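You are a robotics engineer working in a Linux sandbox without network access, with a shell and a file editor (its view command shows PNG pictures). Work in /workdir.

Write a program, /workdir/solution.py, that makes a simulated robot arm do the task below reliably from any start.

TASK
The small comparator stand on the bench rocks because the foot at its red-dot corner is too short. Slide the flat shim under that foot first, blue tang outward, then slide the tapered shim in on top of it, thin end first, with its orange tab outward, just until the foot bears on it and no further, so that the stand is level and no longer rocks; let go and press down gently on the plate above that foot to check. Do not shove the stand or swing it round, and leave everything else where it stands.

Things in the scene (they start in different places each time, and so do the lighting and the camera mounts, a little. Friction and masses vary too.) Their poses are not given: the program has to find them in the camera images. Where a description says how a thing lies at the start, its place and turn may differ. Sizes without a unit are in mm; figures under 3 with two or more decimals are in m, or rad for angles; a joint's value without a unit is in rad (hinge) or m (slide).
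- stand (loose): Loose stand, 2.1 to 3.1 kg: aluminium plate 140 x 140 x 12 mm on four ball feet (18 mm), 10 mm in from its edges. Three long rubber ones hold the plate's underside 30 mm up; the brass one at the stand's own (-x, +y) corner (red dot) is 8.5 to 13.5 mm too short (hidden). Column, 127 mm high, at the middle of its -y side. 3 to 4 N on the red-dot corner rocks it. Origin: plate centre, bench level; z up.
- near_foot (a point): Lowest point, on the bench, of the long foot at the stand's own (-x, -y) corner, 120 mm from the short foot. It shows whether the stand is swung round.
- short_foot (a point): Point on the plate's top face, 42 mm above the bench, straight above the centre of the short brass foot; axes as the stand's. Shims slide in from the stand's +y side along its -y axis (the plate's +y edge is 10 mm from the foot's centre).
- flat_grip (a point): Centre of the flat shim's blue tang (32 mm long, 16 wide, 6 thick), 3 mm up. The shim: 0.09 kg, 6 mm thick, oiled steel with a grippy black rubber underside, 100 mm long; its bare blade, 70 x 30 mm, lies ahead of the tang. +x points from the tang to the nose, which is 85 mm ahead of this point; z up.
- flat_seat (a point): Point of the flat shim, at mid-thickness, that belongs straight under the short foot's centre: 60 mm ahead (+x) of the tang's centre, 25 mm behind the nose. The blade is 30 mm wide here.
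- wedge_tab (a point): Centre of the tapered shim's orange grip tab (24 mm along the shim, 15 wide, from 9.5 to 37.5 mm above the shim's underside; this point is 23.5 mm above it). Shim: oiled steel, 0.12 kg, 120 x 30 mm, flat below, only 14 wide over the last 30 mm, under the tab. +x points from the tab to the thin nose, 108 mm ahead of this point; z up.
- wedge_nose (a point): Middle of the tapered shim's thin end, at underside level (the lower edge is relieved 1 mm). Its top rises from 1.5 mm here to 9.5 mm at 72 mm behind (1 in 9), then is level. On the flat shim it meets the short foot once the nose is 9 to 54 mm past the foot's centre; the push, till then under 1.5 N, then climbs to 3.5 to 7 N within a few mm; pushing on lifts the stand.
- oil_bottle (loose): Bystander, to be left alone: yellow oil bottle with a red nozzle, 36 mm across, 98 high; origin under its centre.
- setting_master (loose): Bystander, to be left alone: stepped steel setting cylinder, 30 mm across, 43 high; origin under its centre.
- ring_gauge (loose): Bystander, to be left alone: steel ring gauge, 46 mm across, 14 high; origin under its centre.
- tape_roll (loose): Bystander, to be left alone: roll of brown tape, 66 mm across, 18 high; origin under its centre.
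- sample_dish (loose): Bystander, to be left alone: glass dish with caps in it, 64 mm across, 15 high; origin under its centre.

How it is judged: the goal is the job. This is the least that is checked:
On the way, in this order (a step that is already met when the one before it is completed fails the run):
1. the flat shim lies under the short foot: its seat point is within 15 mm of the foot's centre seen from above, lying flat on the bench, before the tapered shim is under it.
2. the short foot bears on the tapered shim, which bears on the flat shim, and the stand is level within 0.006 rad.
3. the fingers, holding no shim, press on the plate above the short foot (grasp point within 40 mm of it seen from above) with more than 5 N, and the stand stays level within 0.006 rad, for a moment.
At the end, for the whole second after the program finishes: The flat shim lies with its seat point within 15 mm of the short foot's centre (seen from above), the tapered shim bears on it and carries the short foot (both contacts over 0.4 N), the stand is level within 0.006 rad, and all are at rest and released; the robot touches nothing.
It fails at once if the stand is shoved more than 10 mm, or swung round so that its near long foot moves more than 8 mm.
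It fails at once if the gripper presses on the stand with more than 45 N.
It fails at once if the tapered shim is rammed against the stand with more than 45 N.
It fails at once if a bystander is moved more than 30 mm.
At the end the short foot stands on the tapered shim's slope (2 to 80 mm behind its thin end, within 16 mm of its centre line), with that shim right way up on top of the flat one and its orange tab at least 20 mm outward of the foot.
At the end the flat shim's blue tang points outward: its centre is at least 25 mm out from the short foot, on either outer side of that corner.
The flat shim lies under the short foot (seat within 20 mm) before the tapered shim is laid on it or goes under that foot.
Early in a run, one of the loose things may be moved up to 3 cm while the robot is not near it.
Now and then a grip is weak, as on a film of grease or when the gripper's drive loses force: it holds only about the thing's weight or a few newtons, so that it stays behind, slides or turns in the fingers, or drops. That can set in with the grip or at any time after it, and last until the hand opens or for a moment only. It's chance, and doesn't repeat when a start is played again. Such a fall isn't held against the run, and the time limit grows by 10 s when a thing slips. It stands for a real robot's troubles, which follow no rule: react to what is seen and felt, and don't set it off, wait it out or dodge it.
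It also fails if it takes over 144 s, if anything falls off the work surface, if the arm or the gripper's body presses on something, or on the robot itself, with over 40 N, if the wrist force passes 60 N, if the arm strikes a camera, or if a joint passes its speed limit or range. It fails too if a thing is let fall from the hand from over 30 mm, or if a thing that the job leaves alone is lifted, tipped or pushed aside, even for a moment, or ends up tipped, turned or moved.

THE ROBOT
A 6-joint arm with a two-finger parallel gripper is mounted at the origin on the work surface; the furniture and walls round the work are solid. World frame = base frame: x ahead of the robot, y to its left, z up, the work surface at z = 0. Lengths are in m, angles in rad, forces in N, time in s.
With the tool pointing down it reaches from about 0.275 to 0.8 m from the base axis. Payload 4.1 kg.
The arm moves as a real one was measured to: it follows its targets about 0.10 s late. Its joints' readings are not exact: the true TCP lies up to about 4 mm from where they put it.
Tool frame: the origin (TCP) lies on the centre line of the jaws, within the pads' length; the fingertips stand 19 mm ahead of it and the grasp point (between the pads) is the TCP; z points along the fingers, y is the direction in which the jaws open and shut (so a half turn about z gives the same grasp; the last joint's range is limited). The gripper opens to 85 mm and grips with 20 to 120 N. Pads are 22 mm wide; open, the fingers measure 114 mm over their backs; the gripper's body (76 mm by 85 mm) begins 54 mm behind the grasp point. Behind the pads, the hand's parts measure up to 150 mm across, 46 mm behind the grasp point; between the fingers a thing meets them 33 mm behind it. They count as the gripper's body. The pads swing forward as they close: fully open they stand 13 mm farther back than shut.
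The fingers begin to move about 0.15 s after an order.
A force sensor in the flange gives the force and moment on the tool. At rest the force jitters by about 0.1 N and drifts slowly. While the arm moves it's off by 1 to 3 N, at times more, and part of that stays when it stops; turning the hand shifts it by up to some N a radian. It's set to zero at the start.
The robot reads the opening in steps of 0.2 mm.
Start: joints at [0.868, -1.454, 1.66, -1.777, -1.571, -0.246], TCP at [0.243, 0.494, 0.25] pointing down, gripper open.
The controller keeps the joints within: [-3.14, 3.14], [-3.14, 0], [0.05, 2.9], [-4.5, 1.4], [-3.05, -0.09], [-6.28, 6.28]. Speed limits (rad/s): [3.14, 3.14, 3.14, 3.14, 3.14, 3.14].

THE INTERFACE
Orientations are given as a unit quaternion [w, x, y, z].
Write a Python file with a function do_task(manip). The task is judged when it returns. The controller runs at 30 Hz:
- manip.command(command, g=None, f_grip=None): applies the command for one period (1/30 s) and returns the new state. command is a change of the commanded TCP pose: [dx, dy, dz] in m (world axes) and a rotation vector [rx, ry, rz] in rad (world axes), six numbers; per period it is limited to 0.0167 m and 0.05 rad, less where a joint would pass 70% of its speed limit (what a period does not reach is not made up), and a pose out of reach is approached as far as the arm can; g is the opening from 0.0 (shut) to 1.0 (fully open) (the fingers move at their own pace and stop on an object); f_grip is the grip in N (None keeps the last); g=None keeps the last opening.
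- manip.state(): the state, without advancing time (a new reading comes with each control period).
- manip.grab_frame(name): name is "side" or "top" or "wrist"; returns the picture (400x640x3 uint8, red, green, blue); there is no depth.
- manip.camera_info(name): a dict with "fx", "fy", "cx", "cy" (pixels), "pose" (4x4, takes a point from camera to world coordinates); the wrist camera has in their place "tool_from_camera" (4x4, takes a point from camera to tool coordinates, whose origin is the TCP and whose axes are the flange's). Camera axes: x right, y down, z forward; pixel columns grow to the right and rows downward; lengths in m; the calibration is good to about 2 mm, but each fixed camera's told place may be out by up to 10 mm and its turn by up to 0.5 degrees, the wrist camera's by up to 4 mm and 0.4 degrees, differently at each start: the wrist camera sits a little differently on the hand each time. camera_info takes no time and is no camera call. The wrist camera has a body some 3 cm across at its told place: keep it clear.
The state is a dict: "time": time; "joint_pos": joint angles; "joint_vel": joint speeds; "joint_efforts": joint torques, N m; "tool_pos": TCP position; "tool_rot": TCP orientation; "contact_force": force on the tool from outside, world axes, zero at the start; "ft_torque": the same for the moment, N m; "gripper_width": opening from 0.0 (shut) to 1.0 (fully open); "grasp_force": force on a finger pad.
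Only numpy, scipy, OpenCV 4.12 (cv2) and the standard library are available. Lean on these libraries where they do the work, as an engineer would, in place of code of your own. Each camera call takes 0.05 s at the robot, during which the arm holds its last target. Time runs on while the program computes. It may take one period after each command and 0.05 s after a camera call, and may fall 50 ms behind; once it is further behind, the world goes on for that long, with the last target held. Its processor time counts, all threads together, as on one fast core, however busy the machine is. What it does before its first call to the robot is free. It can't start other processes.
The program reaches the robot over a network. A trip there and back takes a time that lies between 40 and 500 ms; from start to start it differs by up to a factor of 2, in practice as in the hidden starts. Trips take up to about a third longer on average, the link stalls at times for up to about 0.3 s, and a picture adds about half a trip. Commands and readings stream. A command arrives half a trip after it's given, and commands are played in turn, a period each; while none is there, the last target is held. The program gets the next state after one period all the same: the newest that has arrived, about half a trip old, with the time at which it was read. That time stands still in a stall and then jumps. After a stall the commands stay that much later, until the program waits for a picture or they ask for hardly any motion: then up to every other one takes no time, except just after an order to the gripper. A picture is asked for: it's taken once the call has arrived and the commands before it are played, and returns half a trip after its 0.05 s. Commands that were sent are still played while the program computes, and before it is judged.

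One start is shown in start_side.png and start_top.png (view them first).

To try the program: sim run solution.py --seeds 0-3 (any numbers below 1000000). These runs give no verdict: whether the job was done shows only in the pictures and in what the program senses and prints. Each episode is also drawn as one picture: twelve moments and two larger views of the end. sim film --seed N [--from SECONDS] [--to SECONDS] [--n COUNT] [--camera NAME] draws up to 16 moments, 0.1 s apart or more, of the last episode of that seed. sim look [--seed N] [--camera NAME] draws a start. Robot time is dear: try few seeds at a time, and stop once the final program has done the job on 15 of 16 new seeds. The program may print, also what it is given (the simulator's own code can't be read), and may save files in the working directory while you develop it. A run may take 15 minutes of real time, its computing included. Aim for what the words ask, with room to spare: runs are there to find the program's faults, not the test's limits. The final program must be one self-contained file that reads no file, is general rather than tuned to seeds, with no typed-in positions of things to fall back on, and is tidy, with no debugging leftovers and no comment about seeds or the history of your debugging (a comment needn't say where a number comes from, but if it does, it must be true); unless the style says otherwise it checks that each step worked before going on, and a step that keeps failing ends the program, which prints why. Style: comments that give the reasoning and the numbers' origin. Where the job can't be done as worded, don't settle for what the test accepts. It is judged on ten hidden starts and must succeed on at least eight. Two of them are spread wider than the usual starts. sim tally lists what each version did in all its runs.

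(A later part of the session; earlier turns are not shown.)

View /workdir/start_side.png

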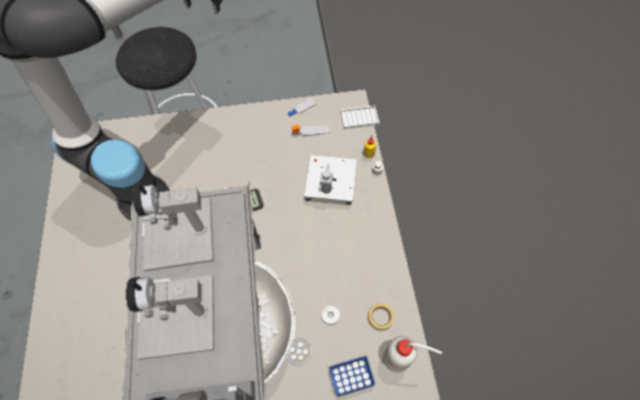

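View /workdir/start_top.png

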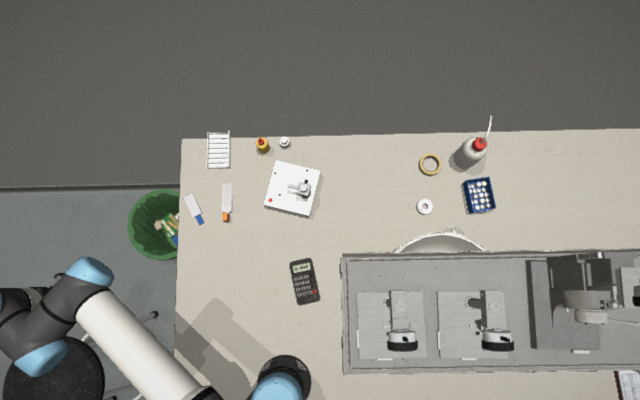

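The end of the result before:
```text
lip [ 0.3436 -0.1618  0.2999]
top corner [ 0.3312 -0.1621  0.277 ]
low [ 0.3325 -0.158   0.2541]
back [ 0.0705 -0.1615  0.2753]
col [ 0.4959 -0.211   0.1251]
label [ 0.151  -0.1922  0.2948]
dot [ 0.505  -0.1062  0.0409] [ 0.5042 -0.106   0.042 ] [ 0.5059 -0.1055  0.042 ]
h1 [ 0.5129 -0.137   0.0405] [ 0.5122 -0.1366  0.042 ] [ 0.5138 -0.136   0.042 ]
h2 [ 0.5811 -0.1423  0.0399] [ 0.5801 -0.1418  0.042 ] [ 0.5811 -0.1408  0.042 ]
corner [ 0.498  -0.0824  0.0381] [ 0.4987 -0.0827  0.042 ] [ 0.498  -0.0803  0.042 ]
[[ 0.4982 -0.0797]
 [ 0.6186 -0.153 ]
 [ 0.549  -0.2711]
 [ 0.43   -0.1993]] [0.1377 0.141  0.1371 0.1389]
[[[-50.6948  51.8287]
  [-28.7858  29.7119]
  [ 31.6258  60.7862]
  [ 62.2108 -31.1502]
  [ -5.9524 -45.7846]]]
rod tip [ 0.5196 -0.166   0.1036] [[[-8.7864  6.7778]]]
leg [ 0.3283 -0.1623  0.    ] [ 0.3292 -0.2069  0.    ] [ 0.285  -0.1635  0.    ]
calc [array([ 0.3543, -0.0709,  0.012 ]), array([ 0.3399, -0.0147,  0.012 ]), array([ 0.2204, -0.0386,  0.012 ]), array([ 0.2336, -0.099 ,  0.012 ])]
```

```bash
cd /workdir; cat > kin.py <<'E'
import numpy as np
from scipy.spatial.transform import Rotation as Rot
def down(yaw,b=0):
    c,s=np.cos(yaw),np.sin(yaw)
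    return np.array([[c,s,0],[s,-c,0],[0,0,-1]])@Rot.from_rotvec([0,b,0]).as_matrix()
def arm(p,z):
    p5=p-0.2543*z
    r=np.hypot(*p5[:2]);q1=np.arctan2(p5[1],p5[0])-np.arcsin(.1333/r)
    e=np.array([np.cos(q1),np.sin(q1),0]);n=np.array([-e[1],e[0],0])
    a=np.cross(z,n);a/=np.linalg.norm(a)
    p4=p5-.0997*a;p3=p4-.1333*n
    sh=np.array([0,0,.1625]);d=p3-sh;L=np.linalg.norm(d)
    al=np.arctan2(d[2],d@e)+np.arccos(np.clip((.425**2+L*L-.3922**2)/(2*.425*L),-1,1))
    el=sh+.425*(np.cos(al)*e+[0,0,np.sin(al)])
    q3=np.pi-np.arccos(np.clip((.425**2+.3922**2-L*L)/(2*.425*.3922),-1,1))
    caps=[(el+.007*n,p3+.007*n,.04),(p3-.015*n,p4,.042),(p4-.015*a,p5+.01*a,.042),(p5-.02*z,p-.09*z,.045)]
    return caps,q1,q3
BOX=[([.06,-1.2,0],[.335,-.158,.28]),([.32,-1.2,.25],[.346,-.16,.302]),([.1,-1.2,0],[.27,-.185,.31]),([.12,-1.2,0],[.26,-.235,.48])]
def clear(p,z):
    caps,q1,q3=arm(p,z);m=9
    for a,b,r in caps:
        P=np.linspace(a,b,25)
        for lo,hi in BOX:
            m=min(m,np.linalg.norm(np.maximum(0,np.maximum(lo-P,P-hi)),axis=1).min()-r)
    return m
if __name__=='__main__':
    print(arm(np.array([.5,0,.16]),down(-1.9,.9)[:,2])[1:],down(-1.9,.9)[:,2])
    for f in [(.5,-.05),(.5,-.11),(.43,-.07),(.42,-.15),(.5,-.17),(.57,-.2),(.5,-.21),(.47,-.265),(.42,-.22)]:
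        print('foot',f)
        for lane in (60,75,90,105,120,150,180):
            o=np.array([np.cos(np.radians(lane)),np.sin(np.radians(lane)),0]);row=[]
            for b in (-30,-15,0,15,30,40,50,60):
                R=down(np.radians(lane+180),np.radians(b))
                tip=np.r_[f,0.002]+o*.058
                p=tip-.019*R[:,2]+[0,0,.011*abs(np.sin(np.radians(b)))]
                row.append(min(clear(p,R[:,2]),clear(p+o*.07,R[:,2])))
            print('  ',lane,np.round(np.array(row)*1000))
E
python3 kin.py
```

```text
(np.float64(0.09640680985963482), np.float64(1.7281943177031163)) [-0.25324142 -0.74126232 -0.62160997]
foot (0.5, -0.05)
   60 [-42. -42.  23.  90. 136. 160. 178. 191.]
   75 [-42. -40.  17.  80. 137. 164. 185. 202.]
   90 [-42. -36.  11.  67. 123. 158. 185. 203.]
   105 [-28. -32.   7.  57. 106. 136. 163. 185.]
   120 [-23. -28.   2.  48.  90. 116. 139. 159.]
   150 [-15. -21. -11.  19.  43.  56.  67.  75.]
   180 [-14. -25. -29. -18.  -4.   7. -19. -40.]
foot (0.5, -0.11)
   60 [-42. -42.  -6.  49.  96. 121. 141. 156.]
   75 [-42. -42. -19.  35.  93. 121. 144. 162.]
   90 [-42. -42. -33.  20.  73. 107. 136. 161.]
   105 [-38. -42. -37.  12.  59.  87. 113. 134.]
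   120 [-32. -39. -40.   6.  46.  71.  92. 110.]
   150 [-26. -31. -42. -19.   8.  21.  32.  -7.]
   180 [-28. -31. -42. -42. -37. -22. -28. -40.]
foot (0.43, -0.07)
   60 [-42. -42. -11.  36.  97. 134. 156. 173.]
   75 [-42. -42.  -5.  42.  94. 130. 166. 185.]
   90 [-42. -40.  -2.  46.  94. 125. 153. 179.]
   105 [-42. -35.  -2.  45.  90. 118. 143. 164.]
   120 [-42. -31.  -3.  39.  77. 100. 122. 140.]
   150 [-35. -27. -13.  19.  44.  57.  25.  -3.]
   180 [-32. -30. -29.  -9.  20.  36. -40.  36.]
foot (0.42, -0.15)
   60 [-42. -42. -42. -26.  28.  67.  97. 116.]
   75 [-42. -42. -42. -14.  30.  61.  91. 119.]
   90 [-42. -42. -42.  -7.  37.  64.  89. 110.]
   105 [-42. -42. -42.  -5.  36.  61.  83. 102.]
   120 [-42. -42. -42.  -8.  29.  49.  66.  81.]
   150 [-42. -42. -42. -21.  14.  -1. -40. -40.]
   180 [-42. -42. -42. -42. -42. -42. -42. -42.]
foot (0.5, -0.17)
   60 [-42. -42. -29.  13.  58.  83. 104. 119.]
   75 [-42. -42. -37.   3.  51.  79. 102. 120.]
   90 [-42. -42. -42. -25.  27.  58.  85. 108.]
   105 [-42. -42. -42. -30.  15.  43.  66.  86.]
   120 [-40. -42. -42. -35.   5.  28.  48.  64.]
   150 [-34. -42. -42. -42. -27. -11. -28. -40.]
   180 [-35. -42. -42. -45. -45. -45. -45. -45.]
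foot (0.57, -0.2)
   60 [-40. -12.  16.  42.  72.  90. 104. 115.]
   75 [-26.  -7.   8.  26.  58.  79.  98. 113.]
   90 [ -9.  -1.  -2.   5.  40.  65.  86. 104.]
   105 [ -1.  -4. -13. -16.  18.  36.  58.  77.]
   120 [  9. -12. -35. -33. -23.   1.  22.  38.]
   150 [ 16. -28. -42. -42. -42. -42. -38. -38.]
   180 [ 12. -40. -42. -42. -45. -45. -45. -45.]
foot (0.5, -0.21)
   60 [-42. -42. -31.  -3.  35.  58.  79.  95.]
   75 [-42. -42. -40. -21.  24.  51.  74.  92.]
   90 [-42. -42. -42. -40.  -1.  27.  53.  75.]
   105 [-42. -42. -42. -42. -13.  14.  37.  55.]
   120 [-42. -42. -42. -42. -21.   1.  19.  34.]
   150 [-39. -42. -42. -42. -42. -34. -40. -40.]
   180 [-40. -42. -42. -45. -45. -45. -45. -45.]
foot (0.47, -0.265)
   60 [-42. -42. -42. -30.  -9.  13.  34.  51.]
   75 [-42. -42. -42. -42. -22.   7.  32.  51.]
   90 [-42. -42. -42. -42. -42. -21.   2.  23.]
   105 [-42. -42. -42. -42. -42. -22.  -1.  15.]
   120 [-42. -42. -42. -42. -42. -30. -14.  -2.]
   150 [-42. -42. -42. -45. -45. -45. -45. -45.]
   180 [-42. -42. -45. -45. -45. -45. -45. -45.]
foot (0.42, -0.22)
   60 [-42. -42. -42. -42. -15.  21.  47.  66.]
   75 [-42. -42. -42. -42. -20.   6.  34.  58.]
   90 [-42. -42. -42. -42. -11.  15.  38.  58.]
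   105 [-42. -42. -42. -42.  -8.  15.  35.  51.]
   120 [-42. -42. -42. -42. -11.   8.  17.  25.]
   150 [-42. -45. -43. -45. -45. -43. -40. -40.]
   180 [-42. -45. -45. -45. -45. -45. -45. -45.]
/workdir/kin.py:8: RuntimeWarning: invalid value encountered in arcsin
  r=np.hypot(*p5[:2]);q1=np.arctan2(p5[1],p5[0])-np.arcsin(.1333/r)
```

```bash
cd /workdir; cat > probe3.py <<'E'
import numpy as np, cv2, pickle, time
from scipy.spatial.transform import Rotation as Rot
np.set_printoptions(precision=4,suppress=True)
def R(q): return Rot.from_quat([q[1],q[2],q[3],q[0]]).as_matrix()
def do_task(m):
    s=m.state()
    info={n:m.camera_info(n) for n in('top','side','wrist')}
    fr=[]
    def grab(n):
        im=m.grab_frame(n); s=m.state(); fr.append((n,im,s))
    grab('top');grab('side');grab('wrist')
    P=np.array(s['tool_pos']);Q=R(s['tool_rot'])
    log=[]
    def cmd(c,g=None):
        nonlocal P
        P=P+c[:3]; s=m.command(c,g); log.append((P.copy(),s)); return s
    def go(p,Rt,T,g=None):
        nonlocal P,Q
        n=int(T*30); dp=np.array(p)-P; dr=Rot.from_matrix(Rt@Q.T).as_rotvec()
        u=np.linspace(0,1,n+1); u=u*u*(3-2*u)
        for d in np.diff(u): cmd(np.r_[dp*d,dr*d],g)
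        for i in range(8): cmd(np.zeros(6))
        Q=Rt
    def down(yaw,b=0):
        c,s=np.cos(yaw),np.sin(yaw)
        return np.array([[c,s,0],[s,-c,0],[0,0,-1]])@Rot.from_rotvec([0,b,0]).as_matrix()
    go([0.47,0.15,0.16],down(0,0.3),2); grab('wrist')
    go([0.5,-0.05,0.2],down(-1.57,0.3),2); grab('wrist')
    go([0.36,0.15,0.06],down(-1.57,0.6),2,0); grab('wrist')
    go([0.36,0.15,0.029],Q,1); 
    for i in range(15): s=cmd(np.zeros(6))
    f0=s['contact_force'][2]
    for i in range(300):
        s=cmd(np.array([0,0,-.002/30,0,0,0]))
        if s['contact_force'][2]-f0>6: break
    for i in range(30): s=cmd(np.zeros(6))
    for i in range(40): s=cmd(np.array([0,0,.003/30,0,0,0]))
    for v in (.003,.01,.03):
        for i in range(45): s=cmd(np.array([0,-v/30,0,0,0,0]))
        for i in range(20): s=cmd(np.zeros(6))
    pickle.dump((info,fr,log),open('d/probe3_%d.pkl'%(info['wrist']['fx']*100),'wb'))
E
sim run probe3.py --seeds 1; ls d;  python3 -c "
import pickle,cv2,numpy as np,glob
np.set_printoptions(precision=2,suppress=True,linewidth=200)
info,fr,log=pickle.load(open(glob.glob('d/probe3*')[0],'rb'))
print(info)
for P,s in log[235::3]: print('%.2f'%s['time'],P*1000,s['tool_pos']*1000,s['contact_force'],s['ft_torque']*10)
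i0,f0,_=pickle.load(open('d/probe2.pkl','rb'))
z=lambda im:cv2.resize(cv2.convertScaleAbs(im[245:345,190:520],alpha=2),None,fx=5.8,fy=5.8,interpolation=cv2.INTER_NEAREST)
cv2.imwrite('m.png',np.vstack([z(f0[2][1]),z(fr[3][1]),np.hstack([fr[i][1] for i in (3,4,5)])[:,:1914]])[:,:,::-1])"
```

View /workdir/m.png

```text
seed 1: ran (25.89 s)
  peaks (forces smoothed over 0.04 s; joint_speed as a share of its limit): {'wrist_N': 21.18, 'joint_speed': 0.31}
seed 1 drawn, picture: /workdir/pics/film_3_1.png
1 run
probe.pkl
probe2.pkl
probe3_35533.pkl
top
{'top': {'fx': 460.6644379076275, 'fy': 460.6644379076275, 'cx': 320.7661560471303, 'cy': 196.24816707355075, 'pose': array([[-0.02, -0.98,  0.17,  0.28],
       [-1.  ,  0.02, -0.  , -0.11],
       [ 0.  , -0.17, -0.99,  1.34],
       [ 0.  ,  0.  ,  0.  ,  1.  ]])}, 'side': {'fx': 469.2209645953515, 'fy': 469.2209645953515, 'cx': 324.8822833599751, 'cy': 200.8038985906931, 'pose': array([[ 0.99, -0.1 ,  0.04,  0.46],
       [-0.11, -0.89,  0.44, -0.72],
       [-0.01, -0.44, -0.9 ,  1.24],
       [ 0.  ,  0.  ,  0.  ,  1.  ]])}, 'wrist': {'fx': 355.3312479487891, 'fy': 355.3312479487891, 'cx': 322.10190475490884, 'cy': 201.10190444782228, 'tool_from_camera': array([[ 0.  , -0.96, -0.26,  0.07],
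       [ 1.  ,  0.  , -0.  , -0.01],
       [ 0.  , -0.26,  0.96, -0.12],
       [ 0.  ,  0.  ,  0.  ,  1.  ]])}}
10.48 [360. 150.  29.] [360.   150.    35.37] [-3.77  5.35 -0.33] [ 9.08 -0.18 -0.94]
10.57 [360. 150.  29.] [359.99 150.    32.58] [-4.51  5.46 -1.55] [ 9.11 -0.29 -1.02]
10.68 [360. 150.  29.] [359.94 149.98  29.99] [-4.6   4.95 -1.18] [ 9.31 -0.24 -0.98]
10.78 [360. 150.  29.] [359.95 149.96  29.09] [-4.18  5.47 -1.19] [ 9.16 -0.21 -0.88]
10.88 [360. 150.  29.] [360.   149.98  29.02] [-3.84  4.89 -0.71] [ 9.04 -0.21 -0.94]
10.98 [360. 150.  29.] [360.   150.01  29.  ] [-4.13  5.06 -0.88] [ 9.11 -0.17 -0.94]
11.08 [360. 150.  29.] [360.02 149.99  29.02] [-4.31  5.23 -0.5 ] [ 9.13 -0.28 -0.9 ]
11.17 [360. 150.  29.] [359.97 150.    29.  ] [-3.78  4.8  -0.83] [ 9.21 -0.22 -0.92]
11.28 [360.  150.   28.8] [360.01 150.01  29.01] [-3.9   4.92 -0.81] [ 9.13 -0.31 -0.95]
11.38 [360.  150.   28.6] [359.98 149.98  28.98] [-3.84  5.03 -0.81] [ 9.07 -0.13 -0.99]
11.47 [360.  150.   28.4] [359.99 149.99  29.01] [-3.81  5.08 -0.97] [ 9.13 -0.14 -0.9 ]
11.58 [360.  150.   28.2] [360.03 150.01  28.94] [-3.75  5.07 -0.82] [ 9.15 -0.26 -0.93]
11.68 [360. 150.  28.] [360.   149.99  28.75] [-3.95  4.75 -0.96] [ 9.11 -0.23 -0.95]
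11.78 [360.  150.   27.8] [360.01 150.    28.54] [-4.11  4.88 -1.33] [ 9.16 -0.15 -1.03]
11.88 [360.  150.   27.6] [359.99 149.97  28.33] [-4.3   5.01 -1.11] [ 9.21 -0.21 -0.89]
11.98 [360.  150.   27.4] [360.   150.01  28.14] [-3.98  4.66 -1.19] [ 9.21 -0.23 -0.76]
12.08 [360.  150.   27.2] [359.98 149.98  27.93] [-4.03  4.56 -1.12] [ 9.16 -0.3  -0.87]
12.18 [360. 150.  27.] [360.02 149.99  27.76] [-4.22  4.74 -1.04] [ 9.1  -0.16 -0.97]
12.28 [360.  150.   26.8] [360.   149.99  27.55] [-4.15  4.84 -0.94] [ 9.08 -0.26 -0.91]
12.38 [360.  150.   26.6] [360.02 150.    27.34] [-4.25  4.66 -0.98] [ 9.23 -0.28 -0.92]
12.48 [360.  150.   26.4] [360.02 150.    27.15] [-4.57  4.81 -0.49] [ 9.13 -0.3  -0.9 ]
12.57 [360.  150.   26.2] [359.98 150.    26.96] [-4.29  4.89 -0.42] [ 9.21 -0.13 -1.04]
12.68 [360. 150.  26.] [359.98 149.99  26.75] [-4.23  5.26 -0.15] [ 8.97 -0.24 -1.01]
12.78 [360.  150.   25.8] [359.99 150.    26.52] [-4.77  5.24 -0.39] [ 9.09 -0.28 -0.98]
12.88 [360.  150.   25.6] [360.   150.02  26.35] [-4.37  5.07 -0.43] [ 9.03 -0.24 -1.04]
12.98 [360.  150.   25.4] [360.01 149.99  26.14] [-4.28  5.   -0.65] [ 8.98 -0.35 -0.91]
13.08 [360.  150.   25.2] [360.   149.99  25.93] [-4.58  5.22 -0.42] [ 9.07 -0.18 -1.03]
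13.18 [360. 150.  25.] [359.99 150.    25.75] [-4.57  5.08 -0.59] [ 9.05 -0.2  -1.04]
13.28 [360.  150.   24.8] [360.01 149.98  25.56] [-4.66  5.07 -0.56] [ 9.09 -0.27 -0.88]
13.38 [360.  150.   24.6] [359.98 150.    25.34] [-4.42  5.37 -0.36] [ 9.14 -0.19 -0.89]
13.47 [360.  150.   24.4] [360.   149.99  25.15] [-4.64  5.14 -0.26] [ 9.14 -0.2  -0.89]
13.57 [360.  150.   24.2] [359.98 149.99  24.94] [-4.54  5.21 -0.37] [ 9.11 -0.32 -0.93]
13.68 [360. 150.  24.] [359.97 149.99  24.71] [-4.14  5.22 -0.68] [ 9.02 -0.21 -0.96]
13.78 [360.  150.   23.8] [360.   150.    24.53] [-4.42  5.3  -0.7 ] [ 9.12 -0.21 -0.95]
13.88 [360.  150.   23.6] [360.02 150.01  24.38] [-4.11  5.21 -0.61] [ 9.1  -0.23 -0.97]
13.98 [360.  150.   23.4] [359.99 150.01  24.14] [-4.35  5.52 -0.57] [ 9.18 -0.28 -1.  ]
14.07 [360.  150.   23.2] [359.99 149.99  23.94] [-4.3   5.7  -0.64] [ 9.08 -0.3  -1.04]
14.18 [360. 150.  23.] [360.01 149.98  23.76] [-4.27  5.5  -0.61] [ 9.04 -0.16 -0.94]
14.27 [360.  150.   22.8] [360.03 150.02  23.59] [-4.26  5.35 -0.79] [ 9.14 -0.2  -0.94]
14.38 [360.  150.   22.6] [359.99 149.99  23.35] [-4.63  5.52 -0.65] [ 9.1  -0.17 -0.92]
14.48 [360.  150.   22.4] [359.97 149.98  23.14] [-4.84  5.65 -1.14] [ 9.11 -0.22 -1.04]
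14.57 [360.  150.   22.2] [359.99 150.    22.96] [-4.55  5.63 -0.91] [ 9.16 -0.17 -1.04]
14.68 [360. 150.  22.] [360.   150.    22.74] [-4.55  5.55 -0.87] [ 9.15 -0.33 -1.  ]
14.78 [360.  150.   21.8] [359.97 149.98  22.51] [-4.45  5.27 -0.69] [ 9.09 -0.18 -0.93]
14.88 [360.  150.   21.6] [360.   150.    22.33] [-4.35  5.61 -0.84] [ 9.16 -0.3  -0.92]
14.98 [360.  150.   21.4] [360.04 150.01  22.16] [-4.45  5.69 -0.74] [ 9.11 -0.23 -0.99]
15.08 [360.  150.   21.2] [360.   149.99  21.93] [-4.56  5.12 -0.74] [ 9.07 -0.3  -0.98]
15.18 [360. 150.  21.] [360.   149.99  21.76] [-4.59  5.25 -0.71] [ 9.16 -0.24 -0.95]
15.28 [360.  150.   20.8] [360.02 149.99  21.56] [-4.96  5.2  -0.07] [ 7.6   0.32 -1.38]
15.38 [360.  150.   20.6] [360.07 149.98  21.42] [-5.6   5.46  3.08] [ 4.34  2.69 -2.83]
15.47 [360.  150.   20.4] [360.07 149.99  21.32] [-6.98  5.82  5.87] [ 0.92  5.35 -4.6 ]
15.57 [360.  150.   20.4] [360.11 149.96  21.22] [-8.4   6.32  9.31] [-3.22  8.54 -6.61]
15.68 [360.  150.   20.4] [360.14 149.98  21.11] [-10.22   6.99  13.15] [-8.08 12.35 -9.04]
15.78 [360.  150.   20.4] [360.18 149.97  21.04] [-11.53   7.41  16.49] [-12.13  15.8  -11.3 ]
15.88 [360.  150.   20.4] [360.17 149.98  21.01] [-12.48   7.46  18.34] [-14.32  17.54 -12.62]
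15.98 [360.  150.   20.4] [360.22 150.    21.01] [-12.64   7.52  18.45] [-14.5   17.71 -12.53]
16.07 [360.  150.   20.4] [360.19 150.01  21.  ] [-12.55   7.55  18.34] [-14.48  17.74 -12.66]
16.18 [360.  150.   20.4] [360.2 150.   21. ] [-12.66   7.2   18.39] [-14.54  17.71 -12.59]
16.27 [360.  150.   20.4] [360.18 149.99  21.  ] [-12.6    7.34  18.44] [-14.51  17.71 -12.55]
16.38 [360.  150.   20.4] [360.19 149.99  21.01] [-12.53   7.39  18.37] [-14.42  17.63 -12.69]
16.48 [360.  150.   20.4] [360.17 149.97  20.99] [-12.76   7.11  18.63] [-14.47  17.66 -12.52]
16.57 [360.  150.   20.7] [360.18 149.97  21.  ] [-12.39   7.4   18.37] [-14.5   17.72 -12.61]
16.68 [360. 150.  21.] [360.21 149.99  21.02] [-12.81   7.35  18.1 ] [-14.45  17.68 -12.72]
16.77 [360.  150.   21.3] [360.19 149.95  21.  ] [-12.59   7.26  18.31] [-14.52  17.66 -12.57]
16.88 [360.  150.   21.6] [360.17 149.98  21.06] [-11.53   6.83  14.99] [-10.74  14.75 -10.71]
16.98 [360.  150.   21.9] [360.1  149.99  21.21] [-9.33  5.86  9.49] [-4.36  9.9  -7.49]
17.07 [360.  150.   22.2] [360.07 149.98  21.35] [-7.34  5.28  4.6 ] [ 1.27  5.5  -4.74]
17.17 [360.  150.   22.5] [360.03 149.98  21.5 ] [-6.01  5.01  1.12] [ 5.99  2.13 -2.66]
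17.27 [360.  150.   22.8] [360.01 150.01  21.72] [-5.08  5.39 -0.73] [ 9.22 -0.32 -1.15]
17.38 [360.  150.   23.1] [359.99 150.    21.98] [-4.79  5.2  -1.51] [ 9.16 -0.24 -0.9 ]
17.47 [360.  150.   23.4] [360.02 149.98  22.27] [-4.6   5.34 -1.18] [ 9.28 -0.25 -0.94]
17.58 [360.  150.   23.7] [360.01 149.99  22.63] [-4.35  5.29 -1.24] [ 9.23 -0.24 -0.97]
17.68 [360. 150.  24.] [360.   149.99  22.93] [-5.01  5.35 -1.45] [ 9.19 -0.24 -1.1 ]
17.78 [360.  150.   24.3] [360.01 150.    23.22] [-4.41  5.79 -1.32] [ 9.2 -0.3 -1. ]
17.88 [360.  149.8  24.4] [359.99 149.98  23.51] [-4.34  5.58 -0.85] [ 9.17 -0.21 -0.98]
17.98 [360.  149.5  24.4] [359.99 150.    23.79] [-4.73  5.49 -1.14] [ 9.17 -0.35 -0.99]
18.07 [360.  149.2  24.4] [360.   149.99  24.09] [-4.56  5.79 -0.91] [ 9.15 -0.28 -1.12]
18.18 [360.  148.9  24.4] [360.04 149.9   24.36] [-4.65  5.37 -0.86] [ 9.15 -0.26 -0.92]
18.28 [360.  148.6  24.4] [359.99 149.67  24.4 ] [-4.45  5.21 -0.74] [ 9.13 -0.21 -0.85]
18.38 [360.  148.3  24.4] [360.02 149.41  24.42] [-4.52  5.05 -0.75] [ 9.13 -0.26 -1.  ]
18.48 [360.  148.   24.4] [360.   149.1   24.41] [-4.83  5.15 -1.01] [ 9.25 -0.24 -1.05]
18.58 [360.  147.7  24.4] [360.   148.78  24.4 ] [-4.61  5.19 -1.09] [ 9.17 -0.33 -0.95]
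18.68 [360.  147.4  24.4] [360.01 148.49  24.41] [-4.37  5.21 -0.99] [ 9.24 -0.28 -0.99]
18.78 [360.  147.1  24.4] [359.98 148.18  24.41] [-4.83  5.24 -1.23] [ 9.23 -0.28 -0.94]
18.88 [360.  146.8  24.4] [359.98 147.88  24.39] [-4.37  4.99 -1.16] [ 9.16 -0.21 -0.93]
18.98 [360.  146.5  24.4] [360.   147.59  24.4 ] [-4.43  4.91 -1.07] [ 9.15 -0.22 -0.9 ]
19.08 [360.  146.2  24.4] [360.   147.28  24.41] [-4.39  4.81 -1.12] [ 9.22 -0.22 -0.88]
19.18 [360.  145.9  24.4] [360.   147.01  24.42] [-4.77  4.65 -1.09] [ 9.22 -0.22 -0.97]
19.27 [360.  145.6  24.4] [359.98 146.72  24.4 ] [-4.17  4.78 -1.31] [ 9.26 -0.33 -0.95]
19.38 [360.  145.5  24.4] [360.01 146.39  24.41] [-4.23  4.81 -1.21] [ 9.24 -0.22 -0.88]
19.48 [360.  145.5  24.4] [360.   146.11  24.42] [-4.1   5.08 -1.36] [ 9.21 -0.3  -0.91]
19.58 [360.  145.5  24.4] [360.   145.79  24.42] [-4.17  4.8  -1.22] [ 9.15 -0.28 -0.86]
19.68 [360.  145.5  24.4] [359.98 145.54  24.39] [-4.73  4.86 -1.37] [ 9.06 -0.24 -0.96]
19.78 [360.  145.5  24.4] [360.02 145.5   24.42] [-4.61  4.82 -1.1 ] [ 9.28 -0.24 -0.97]
19.88 [360.  145.5  24.4] [360.01 145.5   24.42] [-4.34  5.03 -1.22] [ 9.24 -0.38 -0.83]
19.98 [360.  145.5  24.4] [359.98 145.48  24.41] [-4.56  4.83 -1.35] [ 9.21 -0.3  -0.95]
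20.07 [360.  144.5  24.4] [360.   145.47  24.4 ] [-4.54  4.74 -1.31] [ 9.21 -0.34 -0.95]
20.18 [360.  143.5  24.4] [359.97 145.49  24.39] [-4.52  4.71 -1.47] [ 9.22 -0.21 -0.97]
20.28 [360.  142.5  24.4] [360.01 145.48  24.41] [-4.69  4.96 -1.27] [ 9.31 -0.28 -1.  ]
20.38 [360.  141.5  24.4] [360.01 145.06  24.41] [-3.89  5.18 -1.01] [ 9.29 -0.31 -0.91]
20.48 [360.  140.5  24.4] [359.99 144.23  24.4 ] [-4.22  5.2  -1.62] [ 9.29 -0.25 -0.85]
20.57 [360.  139.5  24.4] [359.98 143.21  24.4 ] [-4.38  4.9  -1.26] [ 9.18 -0.29 -0.92]
20.68 [360.  138.5  24.4] [360.03 142.24  24.42] [-4.3   4.8  -0.76] [ 9.1  -0.28 -0.91]
20.78 [360.  137.5  24.4] [360.03 141.13  24.42] [-4.55  4.57 -0.71] [ 9.13 -0.31 -0.99]
20.88 [360.  136.5  24.4] [360.   140.13  24.42] [-4.82  4.73 -1.37] [ 9.24 -0.25 -1.02]
20.98 [360.  135.5  24.4] [360.   139.12  24.41] [-4.41  5.29 -1.  ] [ 9.19 -0.19 -0.87]
21.07 [360.  134.5  24.4] [360.01 138.23  24.41] [-4.67  4.91 -0.98] [ 9.19 -0.31 -1.02]
21.18 [360.  133.5  24.4] [359.98 137.23  24.39] [-3.91  5.34 -1.67] [ 9.25 -0.13 -0.93]
21.28 [360.  132.5  24.4] [360.01 136.14  24.42] [-4.06  5.5  -1.47] [ 9.23 -0.22 -0.93]
21.38 [360.  131.5  24.4] [360.   135.15  24.41] [-4.4   5.18 -1.16] [ 9.21 -0.22 -1.  ]
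21.48 [360.  130.5  24.4] [360.   134.21  24.41] [-4.43  5.8  -0.9 ] [ 9.13 -0.25 -1.12]
21.57 [360.  130.5  24.4] [360.   133.23  24.41] [-4.62  5.54 -0.92] [ 9.18 -0.25 -0.93]
21.68 [360.  130.5  24.4] [360.02 132.14  24.43] [-4.24  5.51 -0.6 ] [ 9.15 -0.24 -1.07]
21.78 [360.  130.5  24.4] [359.99 131.13  24.4 ] [-4.13  5.69 -1.22] [ 9.   -0.31 -0.89]
21.88 [360.  130.5  24.4] [359.98 130.6   24.4 ] [-4.26  5.52 -0.98] [ 9.05 -0.21 -0.99]
21.98 [360.  130.5  24.4] [360.01 130.51  24.42] [-4.53  5.74 -1.13] [ 9.08 -0.23 -1.  ]
22.08 [360.  130.5  24.4] [359.97 130.49  24.39] [-4.52  5.87 -1.06] [ 9.17 -0.17 -0.92]
22.18 [360.  129.5  24.4] [360.01 130.5   24.41] [-4.47  5.88 -0.78] [ 9.12 -0.28 -0.96]
22.28 [360.  126.5  24.4] [360.   130.48  24.41] [-4.48  5.64 -1.07] [ 9.09 -0.2  -1.01]
22.38 [360.  123.5  24.4] [360.   130.48  24.41] [-4.6   5.4  -0.91] [ 9.21 -0.23 -0.96]
22.48 [360.  120.5  24.4] [360.   130.36  24.41] [-4.15  6.01 -0.9 ] [ 9.64 -0.26 -0.88]
22.57 [360.  117.5  24.4] [359.99 128.52  24.4 ] [-4.37  6.57 -0.71] [ 9.27 -0.2  -0.99]
22.68 [360.  114.5  24.4] [360.   125.67  24.41] [-4.19  5.59 -0.75] [ 9.21 -0.3  -1.01]
22.77 [360.  111.5  24.4] [359.99 122.67  24.41] [-3.64  5.63 -0.65] [ 9.13 -0.27 -0.96]
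22.87 [360.  108.5  24.4] [360.02 119.92  24.43] [-3.91  5.67 -0.92] [ 9.14 -0.25 -0.82]
22.98 [360.  105.5  24.4] [359.99 116.43  24.4 ] [-4.27  5.52 -0.59] [ 9.2  -0.27 -0.91]
23.07 [360.  102.5  24.4] [360.   113.69  24.4 ] [-4.71  6.56 -0.85] [ 9.04 -0.21 -1.03]
23.18 [360.   99.5  24.4] [360.02 110.67  24.41] [-3.94  5.58 -1.24] [ 9.18 -0.28 -0.95]
23.27 [360.   96.5  24.4] [359.96 107.66  24.39] [-4.56  5.66 -0.89] [ 9.11 -0.24 -1.01]
23.38 [360.   93.5  24.4] [359.98 104.41  24.38] [-4.34  5.53 -0.79] [ 9.13 -0.24 -0.94]
23.48 [360.   90.5  24.4] [360.01 101.43  24.42] [-4.54  5.47 -0.99] [ 9.1  -0.28 -1.06]
23.57 [360.   87.5  24.4] [360.02  98.65  24.42] [-4.53  5.85 -0.99] [ 9.17 -0.21 -0.94]
23.68 [360.   85.5  24.4] [360.01  95.68  24.41] [-4.55  5.31 -0.99] [ 9.23 -0.26 -0.97]
23.77 [360.   85.5  24.4] [359.99  92.68  24.4 ] [-4.3   5.37 -0.98] [ 9.1  -0.28 -1.01]
23.88 [360.   85.5  24.4] [360.    89.42  24.4 ] [-4.37  5.84 -1.36] [ 9.2  -0.2  -1.01]
23.98 [360.   85.5  24.4] [359.99  86.76  24.4 ] [-3.89  5.68 -1.16] [ 8.8  -0.17 -1.02]
24.08 [360.   85.5  24.4] [359.97  85.61  24.39] [-4.51  5.41 -1.58] [ 9.04 -0.18 -0.98]
24.18 [360.   85.5  24.4] [359.99  85.5   24.41] [-4.74  5.54 -1.3 ] [ 9.23 -0.33 -0.89]
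24.27 [360.   85.5  24.4] [360.02  85.49  24.43] [-4.67  5.49 -1.15] [ 9.21 -0.28 -1.03]
```

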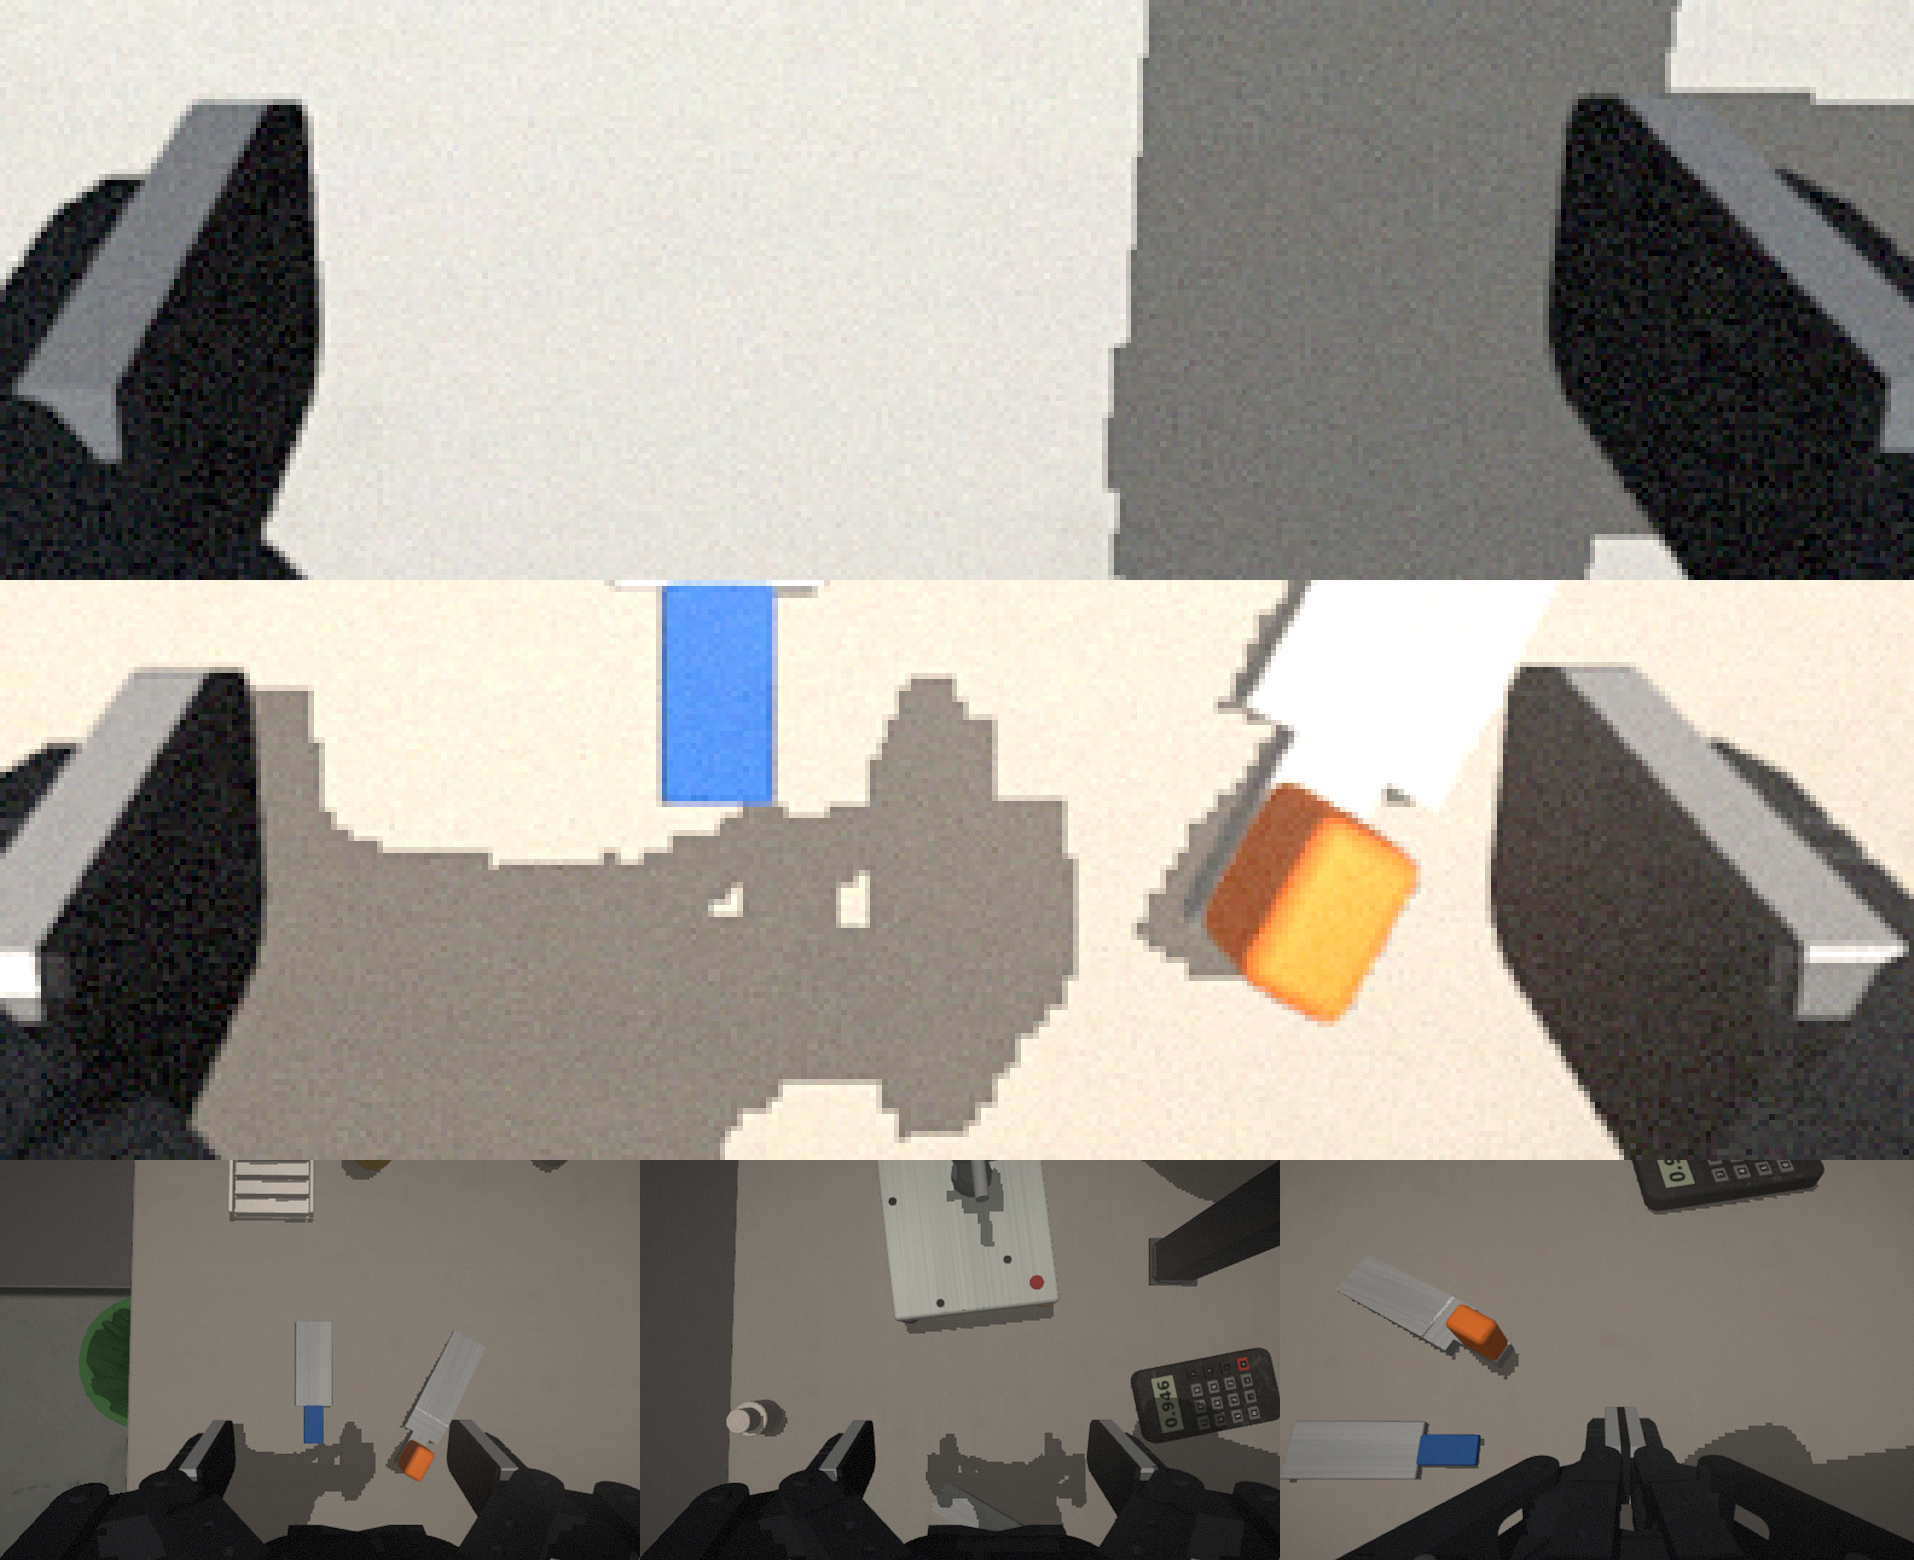

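```bash
cd /workdir; cat > land.py <<'E'
import pickle,numpy as np,cv2,glob
from scipy.spatial.transform import Rotation as Rot
np.set_printoptions(precision=4,suppress=True)
out=[]
for fn,i,(x,y,a) in [('d/probe2.pkl',6,(524,-176,-31)),(glob.glob('d/probe3*')[0],4,(495,-210,7)),('d/probe2.pkl',3,(524,-176,-31))]:
    info,fr,log=pickle.load(open(fn,'rb'));c=info['wrist'];print(c['tool_from_camera'])
    s=fr[i][2];q=s['tool_rot'];T=np.eye(4);T[:3,:3]=Rot.from_quat([*q[1:],q[0]]).as_matrix();T[:3,3]=s['tool_pos'];T=T@c['tool_from_camera']
    g=(np.arange(800)-400)/4;X,Y=np.meshgrid(g,-g);a=np.radians(a)
    P=np.stack([x+X*np.cos(a)-Y*np.sin(a),y+X*np.sin(a)+Y*np.cos(a),0*X+42],-1)/1000
    C=(P-T[:3,3])@T[:3,:3]
    im=cv2.remap(fr[i][1],(C[...,0]/C[...,2]*c['fx']+c['cx']).astype('f4'),(C[...,1]/C[...,2]*c['fy']+c['cy']).astype('f4'),cv2.INTER_CUBIC)
    out.append(im)
    m=(im[...,1]<70).astype('u1');n,l,st,ce=cv2.connectedComponentsWithStats(m)
    print([(np.round(ce[k],1),st[k,4]) for k in range(1,n) if 150<st[k,4]<2500])
cv2.imwrite('m.png',np.hstack(out[:2])[:,:,::-1])
E
python3 land.py
```

View /workdir/m.png

```text
[[ 0.0002 -0.9649 -0.2627  0.0666]
 [ 1.      0.0003 -0.0001 -0.0104]
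 [ 0.0002 -0.2627  0.9649 -0.1238]
 [ 0.      0.      0.      1.    ]]
[(array([523.6, 162. ]), np.int32(484)), (array([192.7, 195.7]), np.int32(1598)), (array([282.2, 283.3]), np.int32(470)), (array([114.8, 517.7]), np.int32(423)), (array([648.6, 523.7]), np.int32(440)), (array([116.1, 575.5]), np.int32(173)), (array([550.7, 758. ]), np.int32(1358)), (array([564.2, 788.2]), np.int32(282))]
[[ 0.0002 -0.9649 -0.2627  0.0666]
 [ 1.      0.0003 -0.0001 -0.0104]
 [ 0.0002 -0.2627  0.9649 -0.1238]
 [ 0.      0.      0.      1.    ]]
[(array([677.6,  73.9]), np.int32(616)), (array([571.3, 123.7]), np.int32(441)), (array([241.6, 154.2]), np.int32(1554)), (array([329.5, 243.1]), np.int32(456)), (array([388.1, 458.9]), np.int32(604)), (array([691.4, 487.5]), np.int32(472))]
[[ 0.0002 -0.9649 -0.2627  0.0666]
 [ 1.      0.0003 -0.0001 -0.0104]
 [ 0.0002 -0.2627  0.9649 -0.1238]
 [ 0.      0.      0.      1.    ]]
[(array([521.5, 166.8]), np.int32(538)), (array([188. , 200.7]), np.int32(1855)), (array([277.6, 289.4]), np.int32(647))]
```

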